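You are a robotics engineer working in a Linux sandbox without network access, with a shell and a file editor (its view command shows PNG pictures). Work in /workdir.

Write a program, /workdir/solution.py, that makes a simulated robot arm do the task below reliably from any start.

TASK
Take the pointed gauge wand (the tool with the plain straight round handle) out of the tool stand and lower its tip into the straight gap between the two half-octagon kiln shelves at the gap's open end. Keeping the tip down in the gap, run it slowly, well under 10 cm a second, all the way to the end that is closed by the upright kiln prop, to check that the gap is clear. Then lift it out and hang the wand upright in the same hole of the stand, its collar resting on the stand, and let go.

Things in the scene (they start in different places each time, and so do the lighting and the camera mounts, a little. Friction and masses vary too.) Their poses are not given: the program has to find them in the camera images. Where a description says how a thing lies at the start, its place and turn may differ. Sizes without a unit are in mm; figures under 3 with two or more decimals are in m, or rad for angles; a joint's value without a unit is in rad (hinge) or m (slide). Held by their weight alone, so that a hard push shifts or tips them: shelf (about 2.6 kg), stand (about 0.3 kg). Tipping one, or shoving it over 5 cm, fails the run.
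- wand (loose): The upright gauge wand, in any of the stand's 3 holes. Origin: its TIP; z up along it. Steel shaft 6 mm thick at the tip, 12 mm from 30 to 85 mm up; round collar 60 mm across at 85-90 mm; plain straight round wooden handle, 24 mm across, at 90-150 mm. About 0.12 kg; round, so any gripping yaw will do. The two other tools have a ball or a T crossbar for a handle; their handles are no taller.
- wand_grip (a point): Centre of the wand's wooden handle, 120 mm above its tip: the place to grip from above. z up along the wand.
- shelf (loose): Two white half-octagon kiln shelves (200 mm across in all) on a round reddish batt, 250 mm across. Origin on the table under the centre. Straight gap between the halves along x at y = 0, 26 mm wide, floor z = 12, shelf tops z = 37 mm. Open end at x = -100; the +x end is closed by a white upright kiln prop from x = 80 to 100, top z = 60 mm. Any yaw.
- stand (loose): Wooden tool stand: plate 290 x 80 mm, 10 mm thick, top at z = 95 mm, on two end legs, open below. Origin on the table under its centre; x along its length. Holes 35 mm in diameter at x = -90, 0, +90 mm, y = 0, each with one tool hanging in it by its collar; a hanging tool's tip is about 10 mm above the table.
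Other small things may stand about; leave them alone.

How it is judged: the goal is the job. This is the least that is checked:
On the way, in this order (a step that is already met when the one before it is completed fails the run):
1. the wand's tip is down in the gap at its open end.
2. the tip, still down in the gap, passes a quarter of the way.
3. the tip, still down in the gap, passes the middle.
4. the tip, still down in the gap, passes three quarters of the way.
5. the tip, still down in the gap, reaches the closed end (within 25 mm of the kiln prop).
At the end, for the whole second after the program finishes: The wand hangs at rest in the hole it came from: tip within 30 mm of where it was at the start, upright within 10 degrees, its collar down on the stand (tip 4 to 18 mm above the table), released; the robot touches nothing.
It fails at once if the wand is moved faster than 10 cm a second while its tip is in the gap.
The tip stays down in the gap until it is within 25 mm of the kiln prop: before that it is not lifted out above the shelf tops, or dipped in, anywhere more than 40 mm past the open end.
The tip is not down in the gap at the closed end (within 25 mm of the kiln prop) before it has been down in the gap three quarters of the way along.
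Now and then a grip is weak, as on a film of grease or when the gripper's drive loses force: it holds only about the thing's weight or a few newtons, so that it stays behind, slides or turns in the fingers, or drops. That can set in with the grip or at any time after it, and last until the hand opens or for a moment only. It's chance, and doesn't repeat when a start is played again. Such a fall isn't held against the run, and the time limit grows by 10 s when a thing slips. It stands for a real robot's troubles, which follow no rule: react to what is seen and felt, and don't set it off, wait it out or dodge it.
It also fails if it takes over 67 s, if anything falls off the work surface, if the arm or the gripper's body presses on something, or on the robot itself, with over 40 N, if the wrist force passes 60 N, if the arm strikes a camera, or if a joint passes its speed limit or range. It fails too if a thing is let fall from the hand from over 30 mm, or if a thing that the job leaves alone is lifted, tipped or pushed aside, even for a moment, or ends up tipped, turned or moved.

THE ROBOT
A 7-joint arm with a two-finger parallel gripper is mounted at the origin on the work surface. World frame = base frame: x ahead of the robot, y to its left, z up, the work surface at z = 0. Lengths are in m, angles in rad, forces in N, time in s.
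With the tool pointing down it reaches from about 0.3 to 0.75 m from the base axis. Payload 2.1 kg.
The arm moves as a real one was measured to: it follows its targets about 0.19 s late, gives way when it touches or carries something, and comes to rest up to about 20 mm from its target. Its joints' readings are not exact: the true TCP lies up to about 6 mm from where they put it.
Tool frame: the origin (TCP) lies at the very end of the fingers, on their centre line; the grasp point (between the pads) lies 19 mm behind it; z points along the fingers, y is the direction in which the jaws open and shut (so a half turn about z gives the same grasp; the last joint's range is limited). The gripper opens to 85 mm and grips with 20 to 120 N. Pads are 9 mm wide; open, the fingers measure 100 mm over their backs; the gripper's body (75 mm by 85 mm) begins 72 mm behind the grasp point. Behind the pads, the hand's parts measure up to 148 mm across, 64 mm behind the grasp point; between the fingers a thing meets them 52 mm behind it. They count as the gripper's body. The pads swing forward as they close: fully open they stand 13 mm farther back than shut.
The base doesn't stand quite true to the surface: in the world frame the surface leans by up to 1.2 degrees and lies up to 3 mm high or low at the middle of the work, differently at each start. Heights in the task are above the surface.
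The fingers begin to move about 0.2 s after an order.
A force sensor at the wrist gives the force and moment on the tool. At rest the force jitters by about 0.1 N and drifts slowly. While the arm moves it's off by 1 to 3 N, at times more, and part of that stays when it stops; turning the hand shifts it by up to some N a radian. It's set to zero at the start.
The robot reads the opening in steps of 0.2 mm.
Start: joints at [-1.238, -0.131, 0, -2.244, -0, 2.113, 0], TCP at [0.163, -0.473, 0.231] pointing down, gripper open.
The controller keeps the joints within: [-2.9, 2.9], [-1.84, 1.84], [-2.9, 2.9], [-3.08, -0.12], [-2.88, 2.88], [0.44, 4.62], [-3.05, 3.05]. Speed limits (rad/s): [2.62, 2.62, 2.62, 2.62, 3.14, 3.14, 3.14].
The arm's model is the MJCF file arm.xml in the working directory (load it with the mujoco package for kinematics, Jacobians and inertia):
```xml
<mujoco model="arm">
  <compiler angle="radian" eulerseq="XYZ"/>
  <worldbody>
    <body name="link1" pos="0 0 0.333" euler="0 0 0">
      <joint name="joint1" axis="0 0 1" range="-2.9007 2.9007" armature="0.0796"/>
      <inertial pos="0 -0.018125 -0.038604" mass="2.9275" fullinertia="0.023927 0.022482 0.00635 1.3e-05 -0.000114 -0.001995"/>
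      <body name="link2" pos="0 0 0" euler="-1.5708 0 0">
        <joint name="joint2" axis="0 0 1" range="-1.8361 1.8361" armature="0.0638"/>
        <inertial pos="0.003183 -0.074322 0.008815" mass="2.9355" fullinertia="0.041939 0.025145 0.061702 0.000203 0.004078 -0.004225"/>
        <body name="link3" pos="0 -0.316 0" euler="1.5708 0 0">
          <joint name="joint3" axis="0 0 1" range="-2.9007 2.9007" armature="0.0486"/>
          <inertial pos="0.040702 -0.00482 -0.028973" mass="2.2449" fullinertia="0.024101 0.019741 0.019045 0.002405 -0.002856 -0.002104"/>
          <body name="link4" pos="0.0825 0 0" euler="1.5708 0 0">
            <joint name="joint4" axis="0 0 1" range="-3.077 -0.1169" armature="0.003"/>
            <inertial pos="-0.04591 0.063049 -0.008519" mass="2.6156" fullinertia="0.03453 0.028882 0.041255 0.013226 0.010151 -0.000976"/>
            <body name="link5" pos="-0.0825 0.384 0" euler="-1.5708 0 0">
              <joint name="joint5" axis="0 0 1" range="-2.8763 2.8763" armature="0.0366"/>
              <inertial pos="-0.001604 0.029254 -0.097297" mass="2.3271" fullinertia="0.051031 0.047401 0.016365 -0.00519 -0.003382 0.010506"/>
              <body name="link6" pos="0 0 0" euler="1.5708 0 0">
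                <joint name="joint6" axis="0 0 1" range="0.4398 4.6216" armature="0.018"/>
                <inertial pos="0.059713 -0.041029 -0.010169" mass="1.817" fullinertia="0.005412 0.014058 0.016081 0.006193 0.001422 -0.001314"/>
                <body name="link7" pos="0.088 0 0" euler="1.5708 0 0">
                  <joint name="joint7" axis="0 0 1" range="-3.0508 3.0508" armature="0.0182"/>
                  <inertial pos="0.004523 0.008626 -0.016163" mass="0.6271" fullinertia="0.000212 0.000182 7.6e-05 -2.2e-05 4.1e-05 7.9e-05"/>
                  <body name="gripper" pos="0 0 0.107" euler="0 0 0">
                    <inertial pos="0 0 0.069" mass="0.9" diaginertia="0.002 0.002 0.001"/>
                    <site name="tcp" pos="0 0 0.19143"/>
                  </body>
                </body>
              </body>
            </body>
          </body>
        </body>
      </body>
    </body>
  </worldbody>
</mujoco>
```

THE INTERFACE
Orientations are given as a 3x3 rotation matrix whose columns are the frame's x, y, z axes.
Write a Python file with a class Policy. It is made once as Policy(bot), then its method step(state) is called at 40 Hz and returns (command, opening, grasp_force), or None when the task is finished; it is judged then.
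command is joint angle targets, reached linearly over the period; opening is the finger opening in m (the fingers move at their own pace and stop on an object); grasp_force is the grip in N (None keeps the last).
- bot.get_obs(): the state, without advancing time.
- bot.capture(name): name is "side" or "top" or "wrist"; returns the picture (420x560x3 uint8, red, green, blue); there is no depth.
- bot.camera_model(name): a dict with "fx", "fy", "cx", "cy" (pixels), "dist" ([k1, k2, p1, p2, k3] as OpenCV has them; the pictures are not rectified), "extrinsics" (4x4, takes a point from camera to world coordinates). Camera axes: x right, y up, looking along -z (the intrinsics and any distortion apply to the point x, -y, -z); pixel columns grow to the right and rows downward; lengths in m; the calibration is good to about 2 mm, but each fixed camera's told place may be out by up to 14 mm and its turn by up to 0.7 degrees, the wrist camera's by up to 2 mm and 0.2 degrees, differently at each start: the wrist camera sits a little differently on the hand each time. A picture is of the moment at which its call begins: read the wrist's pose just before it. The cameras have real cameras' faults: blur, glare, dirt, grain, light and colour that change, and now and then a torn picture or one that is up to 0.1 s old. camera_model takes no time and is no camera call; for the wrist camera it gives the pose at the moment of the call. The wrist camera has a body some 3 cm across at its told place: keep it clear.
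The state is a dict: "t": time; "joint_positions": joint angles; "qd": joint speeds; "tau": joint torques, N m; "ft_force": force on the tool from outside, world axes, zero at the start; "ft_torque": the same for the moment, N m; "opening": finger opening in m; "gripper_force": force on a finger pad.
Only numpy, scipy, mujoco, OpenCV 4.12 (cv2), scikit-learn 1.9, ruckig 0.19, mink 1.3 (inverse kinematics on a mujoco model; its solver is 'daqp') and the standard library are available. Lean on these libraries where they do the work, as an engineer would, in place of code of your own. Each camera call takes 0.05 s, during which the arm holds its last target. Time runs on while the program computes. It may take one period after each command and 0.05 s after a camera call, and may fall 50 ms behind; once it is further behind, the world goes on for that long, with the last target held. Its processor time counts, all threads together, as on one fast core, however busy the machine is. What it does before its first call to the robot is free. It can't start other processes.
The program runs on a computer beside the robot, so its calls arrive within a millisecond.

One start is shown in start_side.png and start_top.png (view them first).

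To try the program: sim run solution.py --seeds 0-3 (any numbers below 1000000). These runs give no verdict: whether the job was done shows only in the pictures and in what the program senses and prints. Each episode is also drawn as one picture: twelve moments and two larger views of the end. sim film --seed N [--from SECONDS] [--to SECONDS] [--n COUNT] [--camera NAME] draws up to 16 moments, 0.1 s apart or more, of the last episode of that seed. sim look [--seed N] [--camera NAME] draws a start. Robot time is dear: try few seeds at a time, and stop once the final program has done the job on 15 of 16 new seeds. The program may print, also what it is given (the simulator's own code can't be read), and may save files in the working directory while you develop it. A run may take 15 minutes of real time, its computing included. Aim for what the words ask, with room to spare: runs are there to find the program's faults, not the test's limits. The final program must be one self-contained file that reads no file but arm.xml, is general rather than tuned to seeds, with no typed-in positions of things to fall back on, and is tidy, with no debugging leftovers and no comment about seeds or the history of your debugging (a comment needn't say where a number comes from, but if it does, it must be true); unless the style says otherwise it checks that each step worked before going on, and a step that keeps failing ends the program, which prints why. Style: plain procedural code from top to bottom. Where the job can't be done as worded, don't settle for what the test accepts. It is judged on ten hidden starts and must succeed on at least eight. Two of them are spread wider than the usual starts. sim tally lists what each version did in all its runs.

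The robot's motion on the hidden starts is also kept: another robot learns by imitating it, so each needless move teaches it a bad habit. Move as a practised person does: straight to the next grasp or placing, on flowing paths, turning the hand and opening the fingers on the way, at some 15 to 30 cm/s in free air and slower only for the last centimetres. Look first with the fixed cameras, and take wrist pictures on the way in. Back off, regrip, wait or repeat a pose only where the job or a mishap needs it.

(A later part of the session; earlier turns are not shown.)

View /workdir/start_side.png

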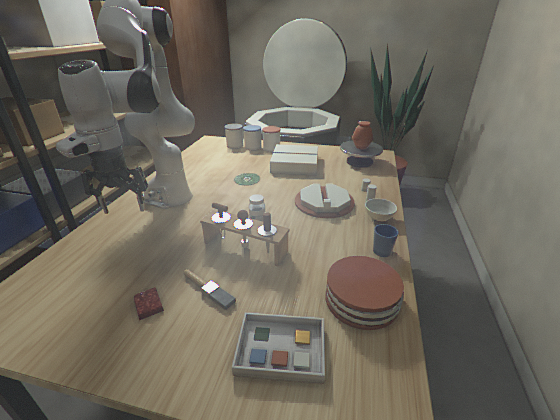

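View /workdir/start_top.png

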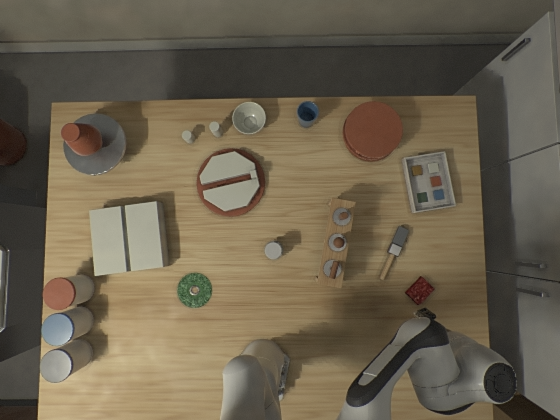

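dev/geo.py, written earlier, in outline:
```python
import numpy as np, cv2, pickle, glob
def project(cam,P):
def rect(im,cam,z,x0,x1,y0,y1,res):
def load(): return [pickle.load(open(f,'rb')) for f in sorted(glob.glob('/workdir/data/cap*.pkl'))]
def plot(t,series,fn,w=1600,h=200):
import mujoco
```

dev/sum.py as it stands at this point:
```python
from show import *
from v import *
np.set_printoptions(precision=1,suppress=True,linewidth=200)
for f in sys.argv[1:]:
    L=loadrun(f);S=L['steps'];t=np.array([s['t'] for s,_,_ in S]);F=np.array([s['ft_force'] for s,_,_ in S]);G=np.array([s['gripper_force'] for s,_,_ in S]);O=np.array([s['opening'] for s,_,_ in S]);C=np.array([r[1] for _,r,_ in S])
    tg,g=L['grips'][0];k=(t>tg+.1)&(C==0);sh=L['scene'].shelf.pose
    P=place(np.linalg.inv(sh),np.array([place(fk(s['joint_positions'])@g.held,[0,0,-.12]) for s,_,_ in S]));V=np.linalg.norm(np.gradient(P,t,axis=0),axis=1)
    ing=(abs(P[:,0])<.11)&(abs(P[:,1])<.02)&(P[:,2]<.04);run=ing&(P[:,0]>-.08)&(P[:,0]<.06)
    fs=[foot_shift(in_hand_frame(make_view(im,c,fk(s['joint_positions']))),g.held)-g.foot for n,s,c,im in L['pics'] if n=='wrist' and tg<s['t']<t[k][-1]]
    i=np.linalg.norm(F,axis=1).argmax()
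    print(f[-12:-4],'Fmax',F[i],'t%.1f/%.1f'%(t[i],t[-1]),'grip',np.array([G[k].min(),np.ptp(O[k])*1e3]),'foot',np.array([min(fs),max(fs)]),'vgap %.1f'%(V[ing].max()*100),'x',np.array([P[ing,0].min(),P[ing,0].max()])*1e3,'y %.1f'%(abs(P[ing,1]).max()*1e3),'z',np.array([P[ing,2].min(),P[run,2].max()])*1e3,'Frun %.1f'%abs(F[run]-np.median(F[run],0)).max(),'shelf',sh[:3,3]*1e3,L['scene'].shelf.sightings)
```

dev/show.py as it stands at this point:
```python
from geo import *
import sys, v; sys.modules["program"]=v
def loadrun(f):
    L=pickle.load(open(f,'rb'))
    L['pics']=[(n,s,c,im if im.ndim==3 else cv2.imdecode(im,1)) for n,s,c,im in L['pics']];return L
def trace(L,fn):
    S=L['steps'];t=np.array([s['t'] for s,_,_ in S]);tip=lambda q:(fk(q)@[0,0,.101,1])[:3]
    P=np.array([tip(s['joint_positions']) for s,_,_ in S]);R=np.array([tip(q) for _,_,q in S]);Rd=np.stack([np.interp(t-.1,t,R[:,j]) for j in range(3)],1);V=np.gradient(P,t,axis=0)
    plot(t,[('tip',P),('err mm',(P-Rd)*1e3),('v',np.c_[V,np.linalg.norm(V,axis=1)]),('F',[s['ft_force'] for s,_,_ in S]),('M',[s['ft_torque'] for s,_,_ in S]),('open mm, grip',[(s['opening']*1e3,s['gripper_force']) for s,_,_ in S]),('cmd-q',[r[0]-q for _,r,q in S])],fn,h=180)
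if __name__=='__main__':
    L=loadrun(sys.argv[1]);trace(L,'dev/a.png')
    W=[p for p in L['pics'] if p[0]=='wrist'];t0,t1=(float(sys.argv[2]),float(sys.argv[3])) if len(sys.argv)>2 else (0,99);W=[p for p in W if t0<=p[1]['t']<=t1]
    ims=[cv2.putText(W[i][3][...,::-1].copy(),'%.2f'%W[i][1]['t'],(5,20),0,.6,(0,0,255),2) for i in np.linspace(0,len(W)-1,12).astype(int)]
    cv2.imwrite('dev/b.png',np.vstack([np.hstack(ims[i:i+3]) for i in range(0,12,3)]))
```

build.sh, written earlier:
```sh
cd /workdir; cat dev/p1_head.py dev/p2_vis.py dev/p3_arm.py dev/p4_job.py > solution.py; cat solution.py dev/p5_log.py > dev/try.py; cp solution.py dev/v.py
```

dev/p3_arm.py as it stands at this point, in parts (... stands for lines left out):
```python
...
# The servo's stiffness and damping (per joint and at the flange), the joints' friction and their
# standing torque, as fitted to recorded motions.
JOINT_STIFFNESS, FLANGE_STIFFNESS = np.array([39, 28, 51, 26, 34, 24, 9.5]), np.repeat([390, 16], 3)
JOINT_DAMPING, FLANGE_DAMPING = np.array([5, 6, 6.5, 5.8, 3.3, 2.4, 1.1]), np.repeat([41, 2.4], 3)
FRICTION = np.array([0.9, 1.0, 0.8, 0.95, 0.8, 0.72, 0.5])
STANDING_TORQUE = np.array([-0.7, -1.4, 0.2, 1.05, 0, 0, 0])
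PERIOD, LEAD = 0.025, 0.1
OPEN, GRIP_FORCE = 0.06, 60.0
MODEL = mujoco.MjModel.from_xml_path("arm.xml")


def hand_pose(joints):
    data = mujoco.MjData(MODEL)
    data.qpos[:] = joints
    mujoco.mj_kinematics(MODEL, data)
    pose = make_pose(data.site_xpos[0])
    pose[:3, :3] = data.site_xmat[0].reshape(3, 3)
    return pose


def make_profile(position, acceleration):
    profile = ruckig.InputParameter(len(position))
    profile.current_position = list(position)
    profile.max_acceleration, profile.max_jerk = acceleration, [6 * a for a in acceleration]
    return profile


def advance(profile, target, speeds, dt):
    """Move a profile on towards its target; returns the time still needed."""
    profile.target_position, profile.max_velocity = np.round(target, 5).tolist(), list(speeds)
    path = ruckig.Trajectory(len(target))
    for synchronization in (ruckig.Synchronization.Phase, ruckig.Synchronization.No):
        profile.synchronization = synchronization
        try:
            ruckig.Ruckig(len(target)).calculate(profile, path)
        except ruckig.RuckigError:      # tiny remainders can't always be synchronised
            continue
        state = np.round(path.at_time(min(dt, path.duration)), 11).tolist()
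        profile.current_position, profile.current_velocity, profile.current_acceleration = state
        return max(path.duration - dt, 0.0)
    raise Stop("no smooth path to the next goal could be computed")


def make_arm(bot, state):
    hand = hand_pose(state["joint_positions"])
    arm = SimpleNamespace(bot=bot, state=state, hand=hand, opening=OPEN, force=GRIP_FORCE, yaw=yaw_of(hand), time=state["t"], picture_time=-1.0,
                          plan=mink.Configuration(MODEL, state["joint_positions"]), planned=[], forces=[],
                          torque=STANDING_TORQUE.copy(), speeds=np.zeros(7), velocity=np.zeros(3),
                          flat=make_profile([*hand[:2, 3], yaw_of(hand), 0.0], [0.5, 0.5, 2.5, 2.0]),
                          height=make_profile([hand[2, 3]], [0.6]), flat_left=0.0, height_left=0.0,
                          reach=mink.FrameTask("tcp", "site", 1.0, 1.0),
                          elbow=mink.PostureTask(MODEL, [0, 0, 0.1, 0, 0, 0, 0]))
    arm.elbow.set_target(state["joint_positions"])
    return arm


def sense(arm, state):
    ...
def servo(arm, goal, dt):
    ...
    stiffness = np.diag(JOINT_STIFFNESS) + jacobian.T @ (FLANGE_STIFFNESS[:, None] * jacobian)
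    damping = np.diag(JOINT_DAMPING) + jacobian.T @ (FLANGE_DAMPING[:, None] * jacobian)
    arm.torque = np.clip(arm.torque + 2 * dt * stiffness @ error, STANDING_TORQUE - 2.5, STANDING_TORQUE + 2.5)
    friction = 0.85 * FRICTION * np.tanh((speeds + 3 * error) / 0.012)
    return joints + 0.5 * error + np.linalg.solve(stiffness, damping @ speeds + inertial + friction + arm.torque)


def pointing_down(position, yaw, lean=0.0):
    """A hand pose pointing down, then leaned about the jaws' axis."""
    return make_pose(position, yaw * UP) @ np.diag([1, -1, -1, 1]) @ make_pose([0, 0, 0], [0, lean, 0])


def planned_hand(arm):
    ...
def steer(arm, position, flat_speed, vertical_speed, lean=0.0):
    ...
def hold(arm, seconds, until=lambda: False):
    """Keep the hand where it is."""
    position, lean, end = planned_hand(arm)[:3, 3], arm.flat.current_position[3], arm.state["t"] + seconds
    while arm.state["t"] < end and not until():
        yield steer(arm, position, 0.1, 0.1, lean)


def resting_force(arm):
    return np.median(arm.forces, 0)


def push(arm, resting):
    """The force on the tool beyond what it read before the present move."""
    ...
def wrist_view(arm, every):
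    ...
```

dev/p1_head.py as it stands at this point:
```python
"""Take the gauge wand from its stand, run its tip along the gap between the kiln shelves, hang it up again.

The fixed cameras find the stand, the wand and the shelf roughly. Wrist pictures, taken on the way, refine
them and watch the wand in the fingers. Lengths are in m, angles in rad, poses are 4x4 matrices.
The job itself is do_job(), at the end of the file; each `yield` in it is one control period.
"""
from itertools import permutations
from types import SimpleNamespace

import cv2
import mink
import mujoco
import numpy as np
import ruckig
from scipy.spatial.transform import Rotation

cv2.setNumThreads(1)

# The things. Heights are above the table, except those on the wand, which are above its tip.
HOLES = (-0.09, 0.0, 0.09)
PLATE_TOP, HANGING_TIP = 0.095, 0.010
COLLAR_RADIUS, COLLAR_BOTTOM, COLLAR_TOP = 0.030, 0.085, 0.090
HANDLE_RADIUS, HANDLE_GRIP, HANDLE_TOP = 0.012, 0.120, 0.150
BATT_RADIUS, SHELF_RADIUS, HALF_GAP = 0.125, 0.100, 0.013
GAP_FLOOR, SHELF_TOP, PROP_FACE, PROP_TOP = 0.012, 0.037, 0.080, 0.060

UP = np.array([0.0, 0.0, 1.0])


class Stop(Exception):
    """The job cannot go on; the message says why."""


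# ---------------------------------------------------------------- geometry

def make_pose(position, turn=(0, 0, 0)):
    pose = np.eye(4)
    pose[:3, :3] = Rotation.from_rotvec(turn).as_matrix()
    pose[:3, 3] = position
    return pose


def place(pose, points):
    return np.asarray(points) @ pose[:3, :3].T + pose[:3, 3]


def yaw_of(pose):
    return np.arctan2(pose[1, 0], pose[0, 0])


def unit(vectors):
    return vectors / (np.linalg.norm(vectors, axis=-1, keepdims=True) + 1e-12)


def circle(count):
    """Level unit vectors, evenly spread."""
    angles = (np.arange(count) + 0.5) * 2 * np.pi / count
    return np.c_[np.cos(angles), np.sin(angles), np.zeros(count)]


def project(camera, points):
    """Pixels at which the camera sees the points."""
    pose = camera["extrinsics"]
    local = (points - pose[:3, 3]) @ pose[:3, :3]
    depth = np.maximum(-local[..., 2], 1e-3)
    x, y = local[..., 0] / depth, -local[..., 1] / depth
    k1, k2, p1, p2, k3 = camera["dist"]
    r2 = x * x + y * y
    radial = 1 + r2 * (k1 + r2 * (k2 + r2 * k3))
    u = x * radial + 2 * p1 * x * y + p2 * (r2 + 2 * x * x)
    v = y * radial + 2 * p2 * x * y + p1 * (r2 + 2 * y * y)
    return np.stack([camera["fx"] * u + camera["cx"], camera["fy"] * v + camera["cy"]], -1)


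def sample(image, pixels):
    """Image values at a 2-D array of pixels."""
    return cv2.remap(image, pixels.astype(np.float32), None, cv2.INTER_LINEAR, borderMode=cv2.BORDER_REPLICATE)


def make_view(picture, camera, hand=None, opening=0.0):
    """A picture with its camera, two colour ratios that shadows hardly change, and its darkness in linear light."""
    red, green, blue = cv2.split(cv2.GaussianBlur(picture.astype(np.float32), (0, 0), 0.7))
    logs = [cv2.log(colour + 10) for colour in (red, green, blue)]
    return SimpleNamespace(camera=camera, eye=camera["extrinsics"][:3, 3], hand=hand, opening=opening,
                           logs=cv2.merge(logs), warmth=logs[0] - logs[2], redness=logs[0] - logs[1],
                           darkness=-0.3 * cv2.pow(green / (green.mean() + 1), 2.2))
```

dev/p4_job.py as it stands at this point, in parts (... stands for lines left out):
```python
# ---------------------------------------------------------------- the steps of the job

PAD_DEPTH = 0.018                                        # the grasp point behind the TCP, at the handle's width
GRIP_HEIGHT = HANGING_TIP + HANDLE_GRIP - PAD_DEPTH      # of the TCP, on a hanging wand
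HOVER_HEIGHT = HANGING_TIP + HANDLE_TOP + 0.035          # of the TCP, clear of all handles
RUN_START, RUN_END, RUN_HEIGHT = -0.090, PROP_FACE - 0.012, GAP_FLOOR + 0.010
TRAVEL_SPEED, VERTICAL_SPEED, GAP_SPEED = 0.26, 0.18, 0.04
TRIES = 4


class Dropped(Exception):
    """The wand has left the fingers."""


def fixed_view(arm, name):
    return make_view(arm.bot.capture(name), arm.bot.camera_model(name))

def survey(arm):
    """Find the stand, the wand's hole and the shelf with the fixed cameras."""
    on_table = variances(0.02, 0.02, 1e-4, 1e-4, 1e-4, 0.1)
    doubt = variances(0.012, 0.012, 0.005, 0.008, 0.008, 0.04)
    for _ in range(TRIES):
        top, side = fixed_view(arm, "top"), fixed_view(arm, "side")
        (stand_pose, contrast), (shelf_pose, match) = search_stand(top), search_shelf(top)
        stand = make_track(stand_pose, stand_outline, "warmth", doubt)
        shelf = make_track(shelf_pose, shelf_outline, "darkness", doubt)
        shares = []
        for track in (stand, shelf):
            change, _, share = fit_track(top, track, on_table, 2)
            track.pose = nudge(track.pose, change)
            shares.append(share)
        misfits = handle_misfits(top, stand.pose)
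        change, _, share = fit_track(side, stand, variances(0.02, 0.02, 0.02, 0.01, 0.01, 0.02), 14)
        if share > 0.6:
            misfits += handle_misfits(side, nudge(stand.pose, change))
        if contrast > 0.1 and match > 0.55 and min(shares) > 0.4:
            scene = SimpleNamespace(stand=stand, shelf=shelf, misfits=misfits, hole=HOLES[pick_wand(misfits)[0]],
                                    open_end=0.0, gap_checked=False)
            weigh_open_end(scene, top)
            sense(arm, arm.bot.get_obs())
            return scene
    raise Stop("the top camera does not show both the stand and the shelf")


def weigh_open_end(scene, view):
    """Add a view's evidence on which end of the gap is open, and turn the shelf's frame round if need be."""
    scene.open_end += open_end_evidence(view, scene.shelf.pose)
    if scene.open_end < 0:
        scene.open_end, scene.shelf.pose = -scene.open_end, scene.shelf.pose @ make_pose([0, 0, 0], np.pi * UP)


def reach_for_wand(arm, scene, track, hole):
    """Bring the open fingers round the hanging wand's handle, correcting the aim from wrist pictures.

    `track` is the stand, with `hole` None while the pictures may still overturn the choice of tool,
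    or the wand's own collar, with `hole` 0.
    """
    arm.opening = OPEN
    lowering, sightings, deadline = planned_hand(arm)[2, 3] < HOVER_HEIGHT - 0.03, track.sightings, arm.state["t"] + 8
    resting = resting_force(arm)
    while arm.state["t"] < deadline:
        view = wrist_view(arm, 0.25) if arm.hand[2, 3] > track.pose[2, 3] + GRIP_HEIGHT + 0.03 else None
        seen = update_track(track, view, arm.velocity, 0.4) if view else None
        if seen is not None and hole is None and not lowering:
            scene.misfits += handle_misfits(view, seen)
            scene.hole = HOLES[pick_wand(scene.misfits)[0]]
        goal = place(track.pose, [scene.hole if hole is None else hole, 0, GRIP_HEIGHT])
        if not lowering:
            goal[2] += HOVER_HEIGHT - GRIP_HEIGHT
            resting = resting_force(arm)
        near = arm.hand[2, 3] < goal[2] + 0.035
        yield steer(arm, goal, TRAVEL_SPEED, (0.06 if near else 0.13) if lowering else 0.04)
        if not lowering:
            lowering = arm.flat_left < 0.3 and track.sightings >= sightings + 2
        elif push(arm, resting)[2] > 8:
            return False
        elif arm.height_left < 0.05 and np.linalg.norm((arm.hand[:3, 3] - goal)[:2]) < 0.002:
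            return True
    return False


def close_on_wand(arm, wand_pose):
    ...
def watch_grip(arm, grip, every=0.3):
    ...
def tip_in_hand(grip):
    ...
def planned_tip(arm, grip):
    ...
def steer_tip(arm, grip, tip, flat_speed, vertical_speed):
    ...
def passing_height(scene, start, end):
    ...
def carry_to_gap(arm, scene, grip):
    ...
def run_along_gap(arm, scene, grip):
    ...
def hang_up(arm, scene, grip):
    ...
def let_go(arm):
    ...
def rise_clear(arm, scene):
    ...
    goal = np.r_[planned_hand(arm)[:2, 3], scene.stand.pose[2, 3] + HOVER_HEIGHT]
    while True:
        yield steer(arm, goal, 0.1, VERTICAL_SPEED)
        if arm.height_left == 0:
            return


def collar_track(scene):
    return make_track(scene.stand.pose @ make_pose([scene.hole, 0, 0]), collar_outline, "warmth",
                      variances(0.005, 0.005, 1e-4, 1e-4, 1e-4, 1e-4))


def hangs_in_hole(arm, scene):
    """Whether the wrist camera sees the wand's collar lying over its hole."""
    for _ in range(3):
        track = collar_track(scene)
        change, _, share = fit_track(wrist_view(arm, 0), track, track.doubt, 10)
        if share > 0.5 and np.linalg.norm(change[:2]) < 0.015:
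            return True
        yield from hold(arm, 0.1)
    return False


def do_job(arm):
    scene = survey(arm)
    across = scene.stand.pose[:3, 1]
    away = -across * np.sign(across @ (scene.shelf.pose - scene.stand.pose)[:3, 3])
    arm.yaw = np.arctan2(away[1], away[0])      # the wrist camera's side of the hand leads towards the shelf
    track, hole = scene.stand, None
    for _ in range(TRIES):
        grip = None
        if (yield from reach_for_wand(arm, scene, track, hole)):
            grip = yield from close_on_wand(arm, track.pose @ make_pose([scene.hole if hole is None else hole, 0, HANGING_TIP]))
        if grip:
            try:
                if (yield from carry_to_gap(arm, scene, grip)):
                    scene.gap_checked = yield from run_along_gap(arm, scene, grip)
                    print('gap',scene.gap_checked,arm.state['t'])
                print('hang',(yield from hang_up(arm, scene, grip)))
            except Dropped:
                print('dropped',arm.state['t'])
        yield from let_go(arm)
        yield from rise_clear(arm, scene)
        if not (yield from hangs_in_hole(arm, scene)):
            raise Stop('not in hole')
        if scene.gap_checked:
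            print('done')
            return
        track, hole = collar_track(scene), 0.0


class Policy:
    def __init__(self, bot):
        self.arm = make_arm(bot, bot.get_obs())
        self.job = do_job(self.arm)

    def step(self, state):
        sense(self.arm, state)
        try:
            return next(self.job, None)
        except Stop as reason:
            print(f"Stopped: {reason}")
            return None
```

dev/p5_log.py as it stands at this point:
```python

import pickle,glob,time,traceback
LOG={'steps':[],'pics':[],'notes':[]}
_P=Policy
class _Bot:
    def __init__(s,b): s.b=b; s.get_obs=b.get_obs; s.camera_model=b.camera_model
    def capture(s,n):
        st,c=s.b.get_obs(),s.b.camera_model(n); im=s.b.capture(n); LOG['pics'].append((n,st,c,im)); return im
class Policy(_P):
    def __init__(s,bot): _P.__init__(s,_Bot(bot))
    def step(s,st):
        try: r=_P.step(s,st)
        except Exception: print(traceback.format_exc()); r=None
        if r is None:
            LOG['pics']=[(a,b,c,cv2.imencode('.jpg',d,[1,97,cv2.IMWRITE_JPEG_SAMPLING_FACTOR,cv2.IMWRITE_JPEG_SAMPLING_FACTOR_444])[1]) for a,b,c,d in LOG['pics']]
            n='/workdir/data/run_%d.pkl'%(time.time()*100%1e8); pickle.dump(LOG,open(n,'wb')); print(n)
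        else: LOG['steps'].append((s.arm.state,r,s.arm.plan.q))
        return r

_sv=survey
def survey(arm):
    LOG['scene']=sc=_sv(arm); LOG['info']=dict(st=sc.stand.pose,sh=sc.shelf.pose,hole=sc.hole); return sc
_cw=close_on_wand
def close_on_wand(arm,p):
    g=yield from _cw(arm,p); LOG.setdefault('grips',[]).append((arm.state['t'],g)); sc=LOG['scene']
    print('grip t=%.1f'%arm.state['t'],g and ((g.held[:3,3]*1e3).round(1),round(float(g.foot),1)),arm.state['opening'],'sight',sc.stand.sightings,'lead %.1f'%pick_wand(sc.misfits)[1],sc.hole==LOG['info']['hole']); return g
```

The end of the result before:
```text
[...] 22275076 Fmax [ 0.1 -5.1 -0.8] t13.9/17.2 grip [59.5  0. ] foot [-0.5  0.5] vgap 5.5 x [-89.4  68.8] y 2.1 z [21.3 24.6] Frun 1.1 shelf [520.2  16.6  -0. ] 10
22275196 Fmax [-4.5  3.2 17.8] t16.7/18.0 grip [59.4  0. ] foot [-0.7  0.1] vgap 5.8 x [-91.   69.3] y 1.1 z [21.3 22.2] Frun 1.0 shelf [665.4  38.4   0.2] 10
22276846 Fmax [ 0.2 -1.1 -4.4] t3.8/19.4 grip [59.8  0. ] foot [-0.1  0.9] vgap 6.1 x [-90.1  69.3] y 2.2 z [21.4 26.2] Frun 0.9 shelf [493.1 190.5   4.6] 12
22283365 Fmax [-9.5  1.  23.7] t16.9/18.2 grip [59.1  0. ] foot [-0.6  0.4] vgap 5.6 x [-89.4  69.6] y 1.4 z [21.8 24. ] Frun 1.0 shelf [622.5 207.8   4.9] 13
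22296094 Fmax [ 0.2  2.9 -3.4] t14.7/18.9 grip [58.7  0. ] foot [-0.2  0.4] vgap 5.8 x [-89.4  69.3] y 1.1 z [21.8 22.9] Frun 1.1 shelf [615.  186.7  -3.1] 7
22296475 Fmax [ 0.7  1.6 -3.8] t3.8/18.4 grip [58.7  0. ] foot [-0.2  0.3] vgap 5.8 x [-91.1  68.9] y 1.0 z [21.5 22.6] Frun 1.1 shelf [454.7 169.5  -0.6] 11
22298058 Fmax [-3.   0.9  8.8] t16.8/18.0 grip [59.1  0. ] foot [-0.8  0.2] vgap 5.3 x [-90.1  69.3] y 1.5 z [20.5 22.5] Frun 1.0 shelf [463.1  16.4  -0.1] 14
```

```bash
cd /workdir; python - <<'E'
s=open('dev/p3_arm.py').read()
s=s.replace('''OPEN, GRIP_FORCE = 0.06, 60.0
''','''OPEN, GRIP_FORCE = 0.06, 60.0
TRAVEL_SPEED, LIFT_SPEED, LOWER_SPEED, SLOW_SPEED = 0.26, 0.18, 0.14, 0.04
GRASP_POINT = np.array([0, 0, -0.018])          # in the hand's frame, with the fingers closed to the handle's width
PIVOT = GRASP_POINT + HANDLE_GRIP * UP          # where a held wand has its tip; paths are planned for this point
LONGEST_ARM = 0.692                             # from shoulder to wrist, with the elbow still well bent
''')
a=s.index('def advance');b=s.index('def make_arm')
s=s[:a]+'''def advance(profile, target, speeds, dt, end_speed=0.0):
    """Move a profile on towards its target; returns the time still needed."""
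    profile.target_position, profile.max_velocity = np.round(target, 5).tolist(), list(speeds)
    profile.target_velocity = [end_speed] * len(target)
    path = ruckig.Trajectory(len(target))
    for synchronization in (ruckig.Synchronization.Phase, ruckig.Synchronization.No):
        profile.synchronization = synchronization
        try:
            ruckig.Ruckig(len(target)).calculate(profile, path)
        except ruckig.RuckigError:      # tiny remainders can't always be synchronised
            continue
        state = np.round(path.at_time(dt), 11).tolist()
        profile.current_position, profile.current_velocity, profile.current_acceleration = state
        return max(path.duration - dt, 0.0)
    raise Stop("no smooth path to the next goal could be computed")


'''+s[b:]
s=s.replace("    arm = SimpleNamespace(bot=bot, state=state, hand=hand, opening=OPEN, force=GRIP_FORCE, yaw=yaw_of(hand), time=state[\"t\"], picture_time=-1.0,\n",
"    x, y, z = place(hand, PIVOT)\n    arm = SimpleNamespace(bot=bot, state=state, hand=hand, time=state[\"t\"], picture_time=-1.0,\n                          opening=OPEN, force=GRIP_FORCE, yaw=yaw_of(hand),\n")
s=s.replace("[*hand[:2, 3], yaw_of(hand), 0.0]","[x, y, yaw_of(hand), 0.0]").replace("make_profile([hand[2, 3]], [0.6])","make_profile([z], [0.6])")
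a=s.index('def pointing_down');b=s.index('def resting_force')
s=s[:a]+'''def hand_at(pivot, yaw, lean):
    """The hand pointing down at `pivot`, leaned about the jaws' axis, and slanted outwards where that is far away."""
    radius = np.hypot(*pivot[:2])
    shoulder_to_wrist = np.hypot(radius - 0.088, pivot[2] + PIVOT[2] + 0.298 - 0.333)
    slant = 0.005 * np.logaddexp(0, (shoulder_to_wrist - LONGEST_ARM) / 0.005) / (PIVOT[2] + 0.298)
    return (make_pose(pivot, slant * np.cross(pivot, UP) / radius) @ make_pose([0, 0, 0], yaw * UP) @ HALF_TURN
            @ make_pose([0, 0, 0], [0, lean, 0]) @ make_pose(-PIVOT))


def planned_hand(arm):
    x, y, yaw, lean = arm.flat.current_position
    return hand_at(np.array([x, y, *arm.height.current_position]), yaw, lean)


def steer(arm, point, goal, flat_speed, vertical_speed, slow_zone=0.0, lean=0.0):
    """One period of smooth motion that takes a point of the hand to a goal, which may change as it goes.

    The last `slow_zone` of a way down is covered slowly.
    """
    if np.linalg.norm(np.median(arm.forces[-3:], 0)) > 30:
        raise Stop("the hand presses hard on something")
    dt = np.clip(arm.state["t"] - arm.time, PERIOD, 4 * PERIOD)
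    arm.time = arm.state["t"]
    pivot = goal
    for _ in range(4):
        pivot = pivot + goal - place(hand_at(pivot, arm.yaw, lean), point)
    limit = flat_speed * unit(abs(pivot[:2] - arm.flat.current_position[:2]) + 1e-6).max()
    arm.flat_left = advance(arm.flat, [*pivot[:2], arm.yaw, lean], [limit, limit, 1.0, 0.7], dt)
    if slow_zone and arm.height.current_position[0] > pivot[2] + slow_zone + 0.002:
        arm.height_left = advance(arm.height, [pivot[2] + slow_zone], [vertical_speed], dt, -SLOW_SPEED)
        arm.height_left += slow_zone / SLOW_SPEED
    else:
        arm.height_left = advance(arm.height, [pivot[2]], [SLOW_SPEED if slow_zone else vertical_speed], dt)
    arm.velocity = np.r_[arm.flat.current_velocity[:2], arm.height.current_velocity]
    return servo(arm, planned_hand(arm), dt), arm.opening, arm.force


def hold(arm, seconds, until=lambda: False):
    """Keep the hand where it is."""
    here, lean, end = place(planned_hand(arm), PIVOT), arm.flat.current_position[3], arm.state["t"] + seconds
    while arm.state["t"] < end and not until():
        yield steer(arm, PIVOT, here, TRAVEL_SPEED, LIFT_SPEED, lean=lean)


'''+s[b:]
open('dev/p3_arm.py','w').write(s)
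s=open('dev/p1_head.py').read()
s=s.replace("UP = np.array([0.0, 0.0, 1.0])\n","UP = np.array([0.0, 0.0, 1.0])\nHALF_TURN = np.diag([1.0, -1.0, -1.0, 1.0])      # about x\n").replace("PROP_FACE, PROP_TOP = 0.012, 0.037, 0.080, 0.060","PROP_FACE = 0.012, 0.037, 0.080")
open('dev/p1_head.py','w').write(s)

s=open('dev/p4_job.py').read()
a=s.index('PAD_DEPTH =');b=s.index('class Dropped')
s=s[:a]+'''GRIP_HEIGHT = HANGING_TIP + HANDLE_GRIP
HOVER = 0.08                                    # above the grip, the fingertips clear all handles
RUN_START, RUN_END, RUN_HEIGHT = -0.090, PROP_FACE - 0.012, GAP_FLOOR + 0.010
TRIES = 4


'''+s[b:]
a=s.index('def reach_for_wand');b=s.index('class Policy')
s=s[:a]+'''def collar_track(scene):
    """A track for the wand alone: once handled, it may hang off the middle of its hole."""
    return make_track(scene.stand.pose @ make_pose([scene.hole, 0, 0]), collar_outline, "warmth",
                      variances(0.005, 0.005, 1e-4, 1e-4, 1e-4, 1e-4))


def take_wand(arm, scene, first):
    """Reach for the hanging wand, correcting the aim from wrist pictures, and grip it; None if that failed."""
    track = scene.stand if first else collar_track(scene)
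    arm.opening, deadline, lowering = OPEN, arm.state["t"] + 8, False
    while arm.opening or arm.height_left:
        high = place(arm.hand, GRASP_POINT)[2] > track.pose[2, 3] + GRIP_HEIGHT + 0.03
        view = wrist_view(arm, 0.25) if high else None
        seen = update_track(track, view, arm.velocity, 0.4) if view else None
        if seen is not None and first and not lowering:
            scene.misfits += handle_misfits(view, seen)
            scene.hole = HOLES[pick_wand(scene.misfits)[0]]
        handle = place(track.pose, [scene.hole if first else 0, 0, GRIP_HEIGHT])
        if not lowering:
            yield steer(arm, GRASP_POINT, handle + HOVER * UP, TRAVEL_SPEED, SLOW_SPEED)
            lowering, resting = arm.flat_left < 0.5 and track.sightings >= 2, resting_force(arm)
        else:
            yield steer(arm, GRASP_POINT, handle, TRAVEL_SPEED, LOWER_SPEED, slow_zone=0.008)
            if arm.height_left < 0.25 and np.linalg.norm((place(arm.hand, GRASP_POINT) - handle)[:2]) < 0.0025:
                arm.opening = 0.0
            if arm.opening and push(arm, resting)[2] > 8:
                print("the fingers met something on the way down")
                return None
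        if arm.state["t"] > deadline:
            print("the hand could not be lined up with the wand")
            return None

    yield from hold(arm, 1.2, lambda: arm.state["gripper_force"] > 15)
    yield from hold(arm, 0.05)
    if abs(arm.state["opening"] - 2 * HANDLE_RADIUS) > 0.005:
        print("the fingers did not close on the wand's handle")
        return None
    guess = make_pose(place(np.linalg.inv(arm.hand), handle)) @ HALF_TURN
    for _ in range(TRIES):
        view = in_hand_frame(wrist_view(arm, 0))
        held, _ = fit_held(view, guess, variances(0.0002, 0.002, 1e-4, 1e-4, 1e-4, 1e-4))
        foot = foot_shift(view, held)
        if np.isfinite(foot):
            return SimpleNamespace(held=held, foot=foot, slip=np.zeros(2), slips=0, suspect=False)
        yield from hold(arm, PERIOD)
    print("the wand is not seen between the fingers")
    return None


def watch_grip(arm, grip):
    """Keep track of the wand in the fingers; returns the wrist picture if one was taken."""
    if arm.state["opening"] < HANDLE_RADIUS:
        raise Dropped
    view = wrist_view(arm, 0 if grip.suspect else 0.25)
    if view:
        close_up = in_hand_frame(view)
        moved = abs(foot_shift(close_up, slipped_pose(grip.held, *grip.slip)) - grip.foot) > 1.6
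        slip = measure_slip(close_up, grip.held, grip.slip) if moved and grip.suspect else None
        grip.suspect = moved and not grip.suspect       # one picture alone may be faulty
        if slip is not None and np.any(abs(slip - grip.slip) > [0.0025, 0.035]):
            print(f"{arm.state['t']:.1f} s: the wand has slid {1000 * slip[0]:.0f} mm "
                  f"and turned {np.degrees(slip[1]):.0f} degrees in the fingers")
            foot = foot_shift(close_up, slipped_pose(grip.held, *slip))
            grip.slip, grip.foot, grip.slips = slip, foot if np.isfinite(foot) else 0.0, grip.slips + 1
            arm.force = 2 * GRIP_FORCE
    return view


def tip_in_hand(grip):
    return place(slipped_pose(grip.held, *grip.slip), -HANDLE_GRIP * UP)


def planned_tip(arm, grip):
    return place(planned_hand(arm), tip_in_hand(grip))


def tip_is_over(arm, grip, spot):
    return arm.flat_left < 0.15 and np.linalg.norm((place(arm.hand, tip_in_hand(grip)) - spot)[:2]) < 0.005


def steer_tip(arm, grip, goal, flat_speed, vertical_speed, slow_zone=0.0):
    """One period of motion of the wand's tip towards a goal, with the wand upright."""
    return steer(arm, tip_in_hand(grip), goal, flat_speed, vertical_speed, slow_zone, lean=-grip.slip[1])


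def passing_height(scene, start, end):
    """How high the tip must be on the way: above the stand, and above the other handles if it passes near them."""
    way = place(np.linalg.inv(scene.stand.pose), np.linspace(start, end, 60))
    clearance = min(np.hypot(way[:, 0] - x, way[:, 1]).min() for x in HOLES if x != scene.hole)
    return scene.stand.pose[2, 3] + (PLATE_TOP + 0.04 if clearance > 0.06 else HANGING_TIP + HANDLE_TOP + 0.025)


def carry_to_gap(arm, scene, grip):
    """Draw the wand out of its hole and lower its tip into the gap's open end; False if that has to be given up."""
    shelf, start = scene.shelf, planned_tip(arm, grip)
    cruise = passing_height(scene, start, place(shelf.pose, [RUN_START, 0, 0]))
    deadline, out, lowering, entering = arm.state["t"] + 10, False, False, False
    while not (entering and arm.height_left < 0.15):
        view = watch_grip(arm, grip)
        tip = planned_tip(arm, grip)
        low = lowering and tip[2] < shelf.pose[2, 3] + SHELF_TOP + 0.025
        if grip.slips and not low:
            return False
        if view and update_track(shelf, view, arm.velocity, 0.35) is not None and not lowering:
            weigh_open_end(scene, view)
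        goal = place(shelf.pose, [RUN_START, 0, RUN_HEIGHT])
        out = out or tip[2] > scene.stand.pose[2, 3] + PLATE_TOP
        entering = entering or (lowering and shelf.sightings >= 2 and tip_is_over(arm, grip, goal))
        if not lowering:
            yield steer_tip(arm, grip, np.r_[(goal if out else start)[:2], cruise], TRAVEL_SPEED, LIFT_SPEED)
            lowering, resting = out and arm.flat_left < 0.65, resting_force(arm)
        elif not entering:
            yield steer_tip(arm, grip, goal + 0.03 * UP, TRAVEL_SPEED, LOWER_SPEED)
        else:
            yield steer_tip(arm, grip, goal, TRAVEL_SPEED, LOWER_SPEED, slow_zone=SHELF_TOP - RUN_HEIGHT + 0.012)
        if low and push(arm, resting)[2] > 6:
            print("the tip touched down outside the gap")
            return False
        if arm.state["t"] > deadline:
            print("the gap's open end could not be made out")
            return False
    return True


def renew_grip_in_gap(arm, scene, grip, reopen):
    """Stand a slipping wand upright on the gap's floor, slide the fingers back down it, and take its weight again.

    With `reopen` the fingers part for an instant, too short for the wand to topple.
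    Returns whether the wand then stayed put in the fingers.
    """
    x, y, _ = place(np.linalg.inv(scene.shelf.pose) @ arm.hand, tip_in_hand(grip))
    spot = place(scene.shelf.pose, [min(x, RUN_END), np.clip(y, -0.005, 0.005), GAP_FLOOR])
    resting, deadline = resting_force(arm), arm.state["t"] + 2.5
    while arm.state["t"] < deadline:
        watch_grip(arm, grip)
        pressing = push(arm, resting)[2] > 4
        height = planned_tip(arm, grip)[2] if pressing else spot[2] - max(grip.slip[0], 0.002)
        yield steer_tip(arm, grip, np.r_[spot[:2], height], SLOW_SPEED / 2, SLOW_SPEED / 2)
        if arm.flat_left == 0 and (pressing or arm.height_left == 0):
            break
    if reopen:
        arm.opening = 2 * HANDLE_RADIUS + 0.008
        yield from hold(arm, 0.1)
        arm.opening = 0.0
    for wait in (0.45 if reopen else 0.15, PERIOD):
        yield from hold(arm, wait)
        arm.picture_time = -1.0
        watch_grip(arm, grip)
    slips, end = grip.slips, arm.state["t"] + 0.9
    while arm.state["t"] < end and grip.slips == slips:
        watch_grip(arm, grip)
        yield steer_tip(arm, grip, spot + (RUN_HEIGHT - GAP_FLOOR) * UP, SLOW_SPEED / 2, SLOW_SPEED / 2)
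    return grip.slips == slips


def run_along_gap(arm, scene, grip):
    """Run the tip to the kiln prop, giving way to the walls and the floor; False if something blocks the gap."""
    to_shelf, resting = np.linalg.inv(scene.shelf.pose), resting_force(arm)
    line, slips, renewals = np.array([0, RUN_HEIGHT]), 0, 0
    while True:
        watch_grip(arm, grip)
        while grip.slips > slips:
            if renewals == TRIES:
                raise Stop("the wand keeps slipping in the fingers")
            if (yield from renew_grip_in_gap(arm, scene, grip, reopen=renewals > 0)):
                slips = grip.slips
            renewals += 1
        force = to_shelf[:3, :3] @ push(arm, resting)
        line = np.clip(line + 0.0002 * np.sign(force[1:]) * (abs(force[1:]) > 2.5),
                       [-0.008, RUN_HEIGHT], [0.008, RUN_HEIGHT + 0.006])
        ahead = min(place(to_shelf, planned_tip(arm, grip))[0] + 0.03, RUN_END)
        yield steer_tip(arm, grip, place(scene.shelf.pose, [ahead, *line]), SLOW_SPEED, SLOW_SPEED / 2)
        reached = place(to_shelf @ arm.hand, tip_in_hand(grip))[0]
        if force[0] < -4.5:
            return reached > RUN_END - 0.008
        if arm.flat_left < 0.05 and reached > RUN_END - 0.004 and not grip.suspect:
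            return True


def hang_up(arm, scene, grip, aside):
    """Lift the wand from wherever it is and lower it into its hole; False if it lands before its collar does."""
    seat, start = place(scene.stand.pose, [scene.hole, aside, HANGING_TIP]), planned_tip(arm, grip)
    cruise, mouth = passing_height(scene, start, seat), seat[2] - HANGING_TIP + PLATE_TOP
    by_stand = abs(place(np.linalg.inv(scene.stand.pose), start)[1]) < 0.15
    out = lowering = entering = np.linalg.norm((start - seat)[:2]) < 0.015 and start[2] < mouth - 0.012
    resting, deadline = resting_force(arm), arm.state["t"] + 12
    while arm.state["t"] < deadline:
        watch_grip(arm, grip)
        tip = planned_tip(arm, grip)
        out = out or tip[2] > mouth + (0.005 if by_stand else -0.02)
        entering = entering or (lowering and tip_is_over(arm, grip, seat))
        if not lowering:
            in_gap = tip[2] < scene.shelf.pose[2, 3] + SHELF_TOP + 0.006
            yield steer_tip(arm, grip, np.r_[(seat if out else start)[:2], cruise], TRAVEL_SPEED,
                            SLOW_SPEED if in_gap else LIFT_SPEED)
            lowering, resting = out and arm.flat_left < 0.5, resting_force(arm)
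        elif not entering:
            yield steer_tip(arm, grip, np.r_[seat[:2], mouth + 0.012], TRAVEL_SPEED, LOWER_SPEED)
        else:
            depth = 0.003 if grip.slips else 0.0005
            yield steer_tip(arm, grip, seat - depth * UP, TRAVEL_SPEED, LOWER_SPEED, slow_zone=0.018)
            seated = tip[2] < seat[2] + 0.015
            if push(arm, resting)[2] > (3.5 if seated else 6) or arm.height_left == 0:
                return seated
    return False


def let_go(arm, scene):
    """Open the fingers and raise them above the handles."""
    arm.opening = OPEN
    yield from hold(arm, 1.0, lambda: arm.state["opening"] > 0.034)
    arm.force, lean = GRIP_FORCE, arm.flat.current_position[3]
    goal = np.r_[place(planned_hand(arm), GRASP_POINT)[:2], scene.stand.pose[2, 3] + GRIP_HEIGHT + HOVER]
    while True:
        yield steer(arm, GRASP_POINT, goal, SLOW_SPEED, LIFT_SPEED, lean=lean)
        if arm.height_left == 0:
            return


def hangs_in_hole(arm, scene):
    """Whether the wrist camera sees the wand's collar lying over its hole."""
    for _ in range(TRIES):
        track = collar_track(scene)
        change, _, share = fit_track(wrist_view(arm, 0), track, track.doubt, 10)
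        if share > 0.45 and np.linalg.norm(change[:2]) < 0.015:
            return True
        yield from hold(arm, 0.1)
    return False


def hand_yaw(scene):
    """Square to the stand, the wrist camera towards the shelf, as far as the last joint's range allows."""
    across = scene.stand.pose[:3, 1]
    away = -across * np.sign(across @ (scene.shelf.pose - scene.stand.pose)[:3, 3])
    bearings = [np.arctan2(track.pose[1, 3], track.pose[0, 3]) for track in (scene.stand, scene.shelf)]
    return np.clip(np.arctan2(away[1], away[0]), max(bearings) - 2.5, min(bearings) + 2.5)


def do_job(arm):
    scene = survey(arm)
    arm.yaw = hand_yaw(scene)
    gap_clear = None
    for _ in range(TRIES):
        grip = yield from take_wand(arm, scene, first=not scene.handled)
        if grip:
            scene.handled = True
            try:
                if (yield from carry_to_gap(arm, scene, grip)):
                    gap_clear = yield from run_along_gap(arm, scene, grip)
                for aside in (0.0, 0.01, -0.01):
                    if (yield from hang_up(arm, scene, grip, aside)):
                        break
                else:
                    raise Stop("the wand does not go into its hole")
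            except Dropped:
                print(f"{arm.state['t']:.1f} s: the wand has left the fingers")
        yield from let_go(arm, scene)
        if scene.handled and not (yield from hangs_in_hole(arm, scene)):
            raise Stop("the wand is not seen hanging in its hole, and can't be picked up from anywhere else")
        if gap_clear:
            print("The gap is clear and the wand hangs in its hole again.")
            return
        if gap_clear is not None:
            raise Stop("the gap is not clear: the tip was blocked before the kiln prop")
    raise Stop(f"the wand could not be brought to the gap in {TRIES} tries")


'''+s[b:]
s=s.replace("open_end=0.0, gap_checked=False","open_end=0.0, handled=False")
open('dev/p4_job.py','w').write(s)
s=open('dev/p5_log.py').read()
s=s.replace("_cw=close_on_wand\ndef close_on_wand(arm,p):\n    g=yield from _cw(arm,p)","_cw=take_wand\ndef take_wand(arm,scene,first):\n    g=yield from _cw(arm,scene,first)")
open('dev/p5_log.py','w').write(s)
E
sh dev/build.sh; cat > dev/reach.py <<'E'
from v import *
from geo import fk
np.set_printoptions(precision=3,suppress=True,linewidth=150)
q=np.array([-1.238,-.131,0,-2.244,0,2.113,0]);st=dict(t=0,joint_positions=q,ft_force=np.zeros(3))
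for far in ([.77,.2],[.84,.25],[.72,-.35],[.3,.1]):
  arm=make_arm(None,st);sense(arm,st);arm.yaw=-1.8;Q=[];E=[]
  for g in ([*far,.185],[*far,.02]):
    for i in range(130):
        steer(arm,PIVOT,np.array(g),.26,.14,.027 if g[2]<.1 else 0);Q.append(arm.plan.q);E.append(np.linalg.norm((fk(arm.plan.q)-planned_hand(arm))[:3,3]));sense(arm,dict(st,t=arm.state['t']+.025,joint_positions=arm.plan.q))
    print(far,arm.plan.q,np.degrees(np.arccos(-planned_hand(arm)[2,2])).round(1))
  print(abs(np.diff(Q,axis=0)).max(0)*40,max(E))
E
python dev/reach.py; sim run dev/try.py --seeds 28,16,22,12 | grep -v drawn
```

```text
[0.77, 0.2] [ 0.148  0.422  0.    -1.366 -0.     1.788  1.846] 0.0
[0.77, 0.2] [ 0.254  0.89   0.    -1.027 -0.     1.969  2.054] 3.0
[0.59  0.905 0.    1.339 0.    0.597 0.738] 0.00012621920720553293
[0.84, 0.25] [ 0.133  0.469  0.    -1.294 -0.     1.763  1.796] 0.0
[0.84, 0.25] [ 0.289  0.941 -0.    -1.013 -0.     2.206  2.089] 14.5
[0.586 0.916 0.    1.424 0.001 0.745 0.722] 0.0001364869623924524
[0.72, -0.35] [-0.452  0.659  0.    -1.036 -0.     1.855  1.348] 9.1
[0.72, -0.35] [-0.452  0.892  0.    -1.027 -0.     1.983  1.348] 3.7
[0.481 0.854 0.    1.364 0.001 0.502 0.697] 0.00013350389328364845
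[0.3, 0.1] [ 0.322 -0.779 -0.    -2.639 -0.     1.86   2.122] 0.0
[0.3, 0.1] [ 0.322 -0.545  0.    -2.939 -0.     2.394  2.122] 0.0
[0.972 0.674 0.    0.537 0.    0.479 1.181] 9.564396221341293e-05
seed 28: ran (3.98 s, 0.11 s of it while the program computed)
  peaks (forces smoothed over 0.04 s; joint_speed as a share of its limit): {'wrist_N': 1.77, 'joint_speed': 0.24}
  printed:
    Stopped: no smooth path to the next goal could be computed
    /workdir/data/run_22329567.pkl
seed 16: ran (20.65 s, 0.17 s of it while the program computed)
  peaks (forces smoothed over 0.04 s; joint_speed as a share of its limit): {'wrist_N': 4.91, 'joint_speed': 0.41}
  printed:
    grip t=4.0 (array([ -0.6,  -0. , -18.4]), -0.5) 0.022192 sight 6 lead 2.0 True
    The gap is clear and the wand hangs in its hole again.
    /workdir/data/run_22351674.pkl
seed 22: ran (19.76 s, 0.16 s of it while the program computed)
  peaks (forces smoothed over 0.04 s; joint_speed as a share of its limit): {'wrist_N': 4.75, 'joint_speed': 0.41}
  printed:
    grip t=4.4 (array([ -0.8,  -0.8, -18.1]), -0.1) 0.022192 sight 7 lead 4.2 True
    The gap is clear and the wand hangs in its hole again.
    /workdir/data/run_22349911.pkl
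seed 12: ran (20.55 s, 0.17 s of it while the program computed)
  peaks (forces smoothed over 0.04 s; joint_speed as a share of its limit): {'wrist_N': 5.37, 'joint_speed': 0.32}
  printed:
    grip t=3.1 (array([ -1.3,  -1. , -17.6]), -0.1) 0.022344000000000003 sight 7 lead 2.6 True
    The gap is clear and the wand hangs in its hole again.
    /workdir/data/run_22350970.pkl
4 run
```

```bash
cd /workdir; cat > dev/fuzz.py <<'E'
import v,ruckig,numpy as np
from v import *
rg=np.random.default_rng(0);fails=0;N=0;real=ruckig.Ruckig;errs=[]
class R:
    def __init__(s,n): s.r=real(n)
    def calculate(s,a,b):
        try: return s.r.calculate(a,b)
        except ruckig.RuckigError as e: errs.append(str(e)); raise
ruckig.Ruckig=R
v.servo=lambda *a:None
q=np.array([-1.238,-.131,0,-2.244,0,2.113,0]);st=dict(t=0,joint_positions=q,ft_force=np.zeros(3))
T=[]
for k in range(120):
    arm=make_arm(None,st);sense(arm,st);arm.yaw=rg.uniform(-1.9,-1.2);g=np.array([rg.uniform(.4,.75),rg.uniform(-.3,.2),.21]);low=False;t=0
    try:
        for i in range(400):
            if i%8==0 and t<3: g+=rg.normal(0,1,3)*10**rg.uniform(-5,-2.7)
            steer(arm,GRASP_POINT,g-low*.08*UP,.26,.14 if low else .04,.008*low);low=low or arm.flat_left<.5
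            t+=.075 if i%8==0 else .025;arm.state=dict(st,t=t)
            if low and arm.height_left==0 and arm.flat_left==0 and t>3.5: break
        T.append(t)
    except Stop: fails+=1
print(fails,len(errs),max(T));print(errs[-1] if errs else '')
E
python dev/fuzz.py
```

```text
5 11 4.900000000000003

[ruckig] error in step 2 in dof: 1 for t sync: 0.017276 input: 
inp.synchronization = Synchronization.Phase
inp.current_position = [0.42878257798, -0.06693257798, -1.8254, 0]
inp.current_velocity = [-0.00044767643, 0.00044767643, 0, 0]
inp.current_acceleration = [0.05182719916, -0.05182719916, 0, 0]
inp.target_position = [0.42878, -0.06693, -1.8254, 0]
inp.target_velocity = [0, 0, 0, 0]
inp.target_acceleration = [0, 0, 0, 0]
inp.max_velocity = [0.2182421752417193, 0.2182421752417193, 1, 0.7]
inp.max_acceleration = [0.5, 0.5, 2.5, 2]
inp.max_jerk = [3, 3, 15, 12]
inp.max_position = [inf, inf, inf, inf]
inp.min_position = [-inf, -inf, -inf, -inf]
```

```bash
cd /workdir; python - <<'E'
s=open('dev/p3_arm.py').read()
a=s.index('def make_profile');b=s.index('def make_arm')
s=s[:a]+'''def make_profile(position, acceleration):
    """A jerk-limited motion, at rest at `position` for now."""
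    request = ruckig.InputParameter(len(position))
    request.current_position = list(position)
    request.max_acceleration, request.max_jerk = acceleration, [6 * a for a in acceleration]
    request.synchronization = ruckig.Synchronization.Phase
    return SimpleNamespace(request=request, path=None, elapsed=0.0, left=0.0,
                           position=np.array(position), velocity=np.zeros(len(position)))


def advance(profile, target, speeds, dt, end_speed=0.0):
    """Move a profile on towards its target."""
    request, path = profile.request, ruckig.Trajectory(len(target))
    request.target_position, request.target_velocity = np.round(target, 5).tolist(), [end_speed] * len(target)
    request.max_velocity = speeds
    try:
        ruckig.Ruckig(len(target)).calculate(request, path)
        profile.path, profile.elapsed = path, dt
    except ruckig.RuckigError:      # the last instant of a motion can't always be replanned: finish it as planned
        profile.elapsed += dt
    position, velocity, acceleration = profile.path.at_time(profile.elapsed)
    if profile.elapsed >= profile.path.duration and np.allclose(velocity, 0):
        position, velocity, acceleration = np.round(position, 5).tolist(), [0.0] * len(target), [0.0] * len(target)
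    request.current_position, request.current_velocity, request.current_acceleration = position, velocity, acceleration
    profile.position, profile.velocity = np.array(position), np.array(velocity)
    profile.left = max(profile.path.duration - profile.elapsed, 0.0)


'''+s[b:]
s=s.replace(" flat_left=0.0, height_left=0.0,","").replace("arm.flat_left = advance","advance").replace("arm.height_left = advance","advance")
for f in ('dev/p3_arm.py','dev/p4_job.py','dev/fuzz.py'):
    if 'p3' not in f: s=open(f).read()
    for n in('flat','height'):
        s=s.replace(f'arm.{n}_left',f'arm.{n}.left').replace(f'arm.{n}.current_position',f'arm.{n}.position').replace(f'arm.{n}.current_velocity',f'arm.{n}.velocity')
    open(f,'w').write(s)
E
sh dev/build.sh; python dev/fuzz.py | head -1;  OMP_NUM_THREADS=1 python dev/sum.py data/run_2234* data/run_2235*; python dev/show.py data/run_22351674.pkl
```

View /workdir/dev/a.png

```text
0 0 5.100000000000005
22349911 Fmax [-2.7  1.5 16.5] t17.1/18.3 grip [59.6  0.2] foot [-0.3  0.3] vgap 5.6 x [-91.   69.1] y 2.2 z [21.1 23.3] Frun 1.2 shelf [537.   -9.6  -3. ] 16
22350970 Fmax [-1.8  1.2  3.6] t3.0/19.1 grip [59.8  0. ] foot [-0.2  0.5] vgap 5.9 x [-89.2  69.1] y 1.5 z [20.8 22.2] Frun 1.1 shelf [603.9 189.2   2.3] 6
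22351674 Fmax [-3.9  1.7 17.8] t18.0/19.2 grip [59.4  0. ] foot [-0.2  1.1] vgap 5.9 x [-89.6  69.5] y 1.9 z [21.2 23.4] Frun 0.9 shelf [686.4 206.1   2.4] 11
```

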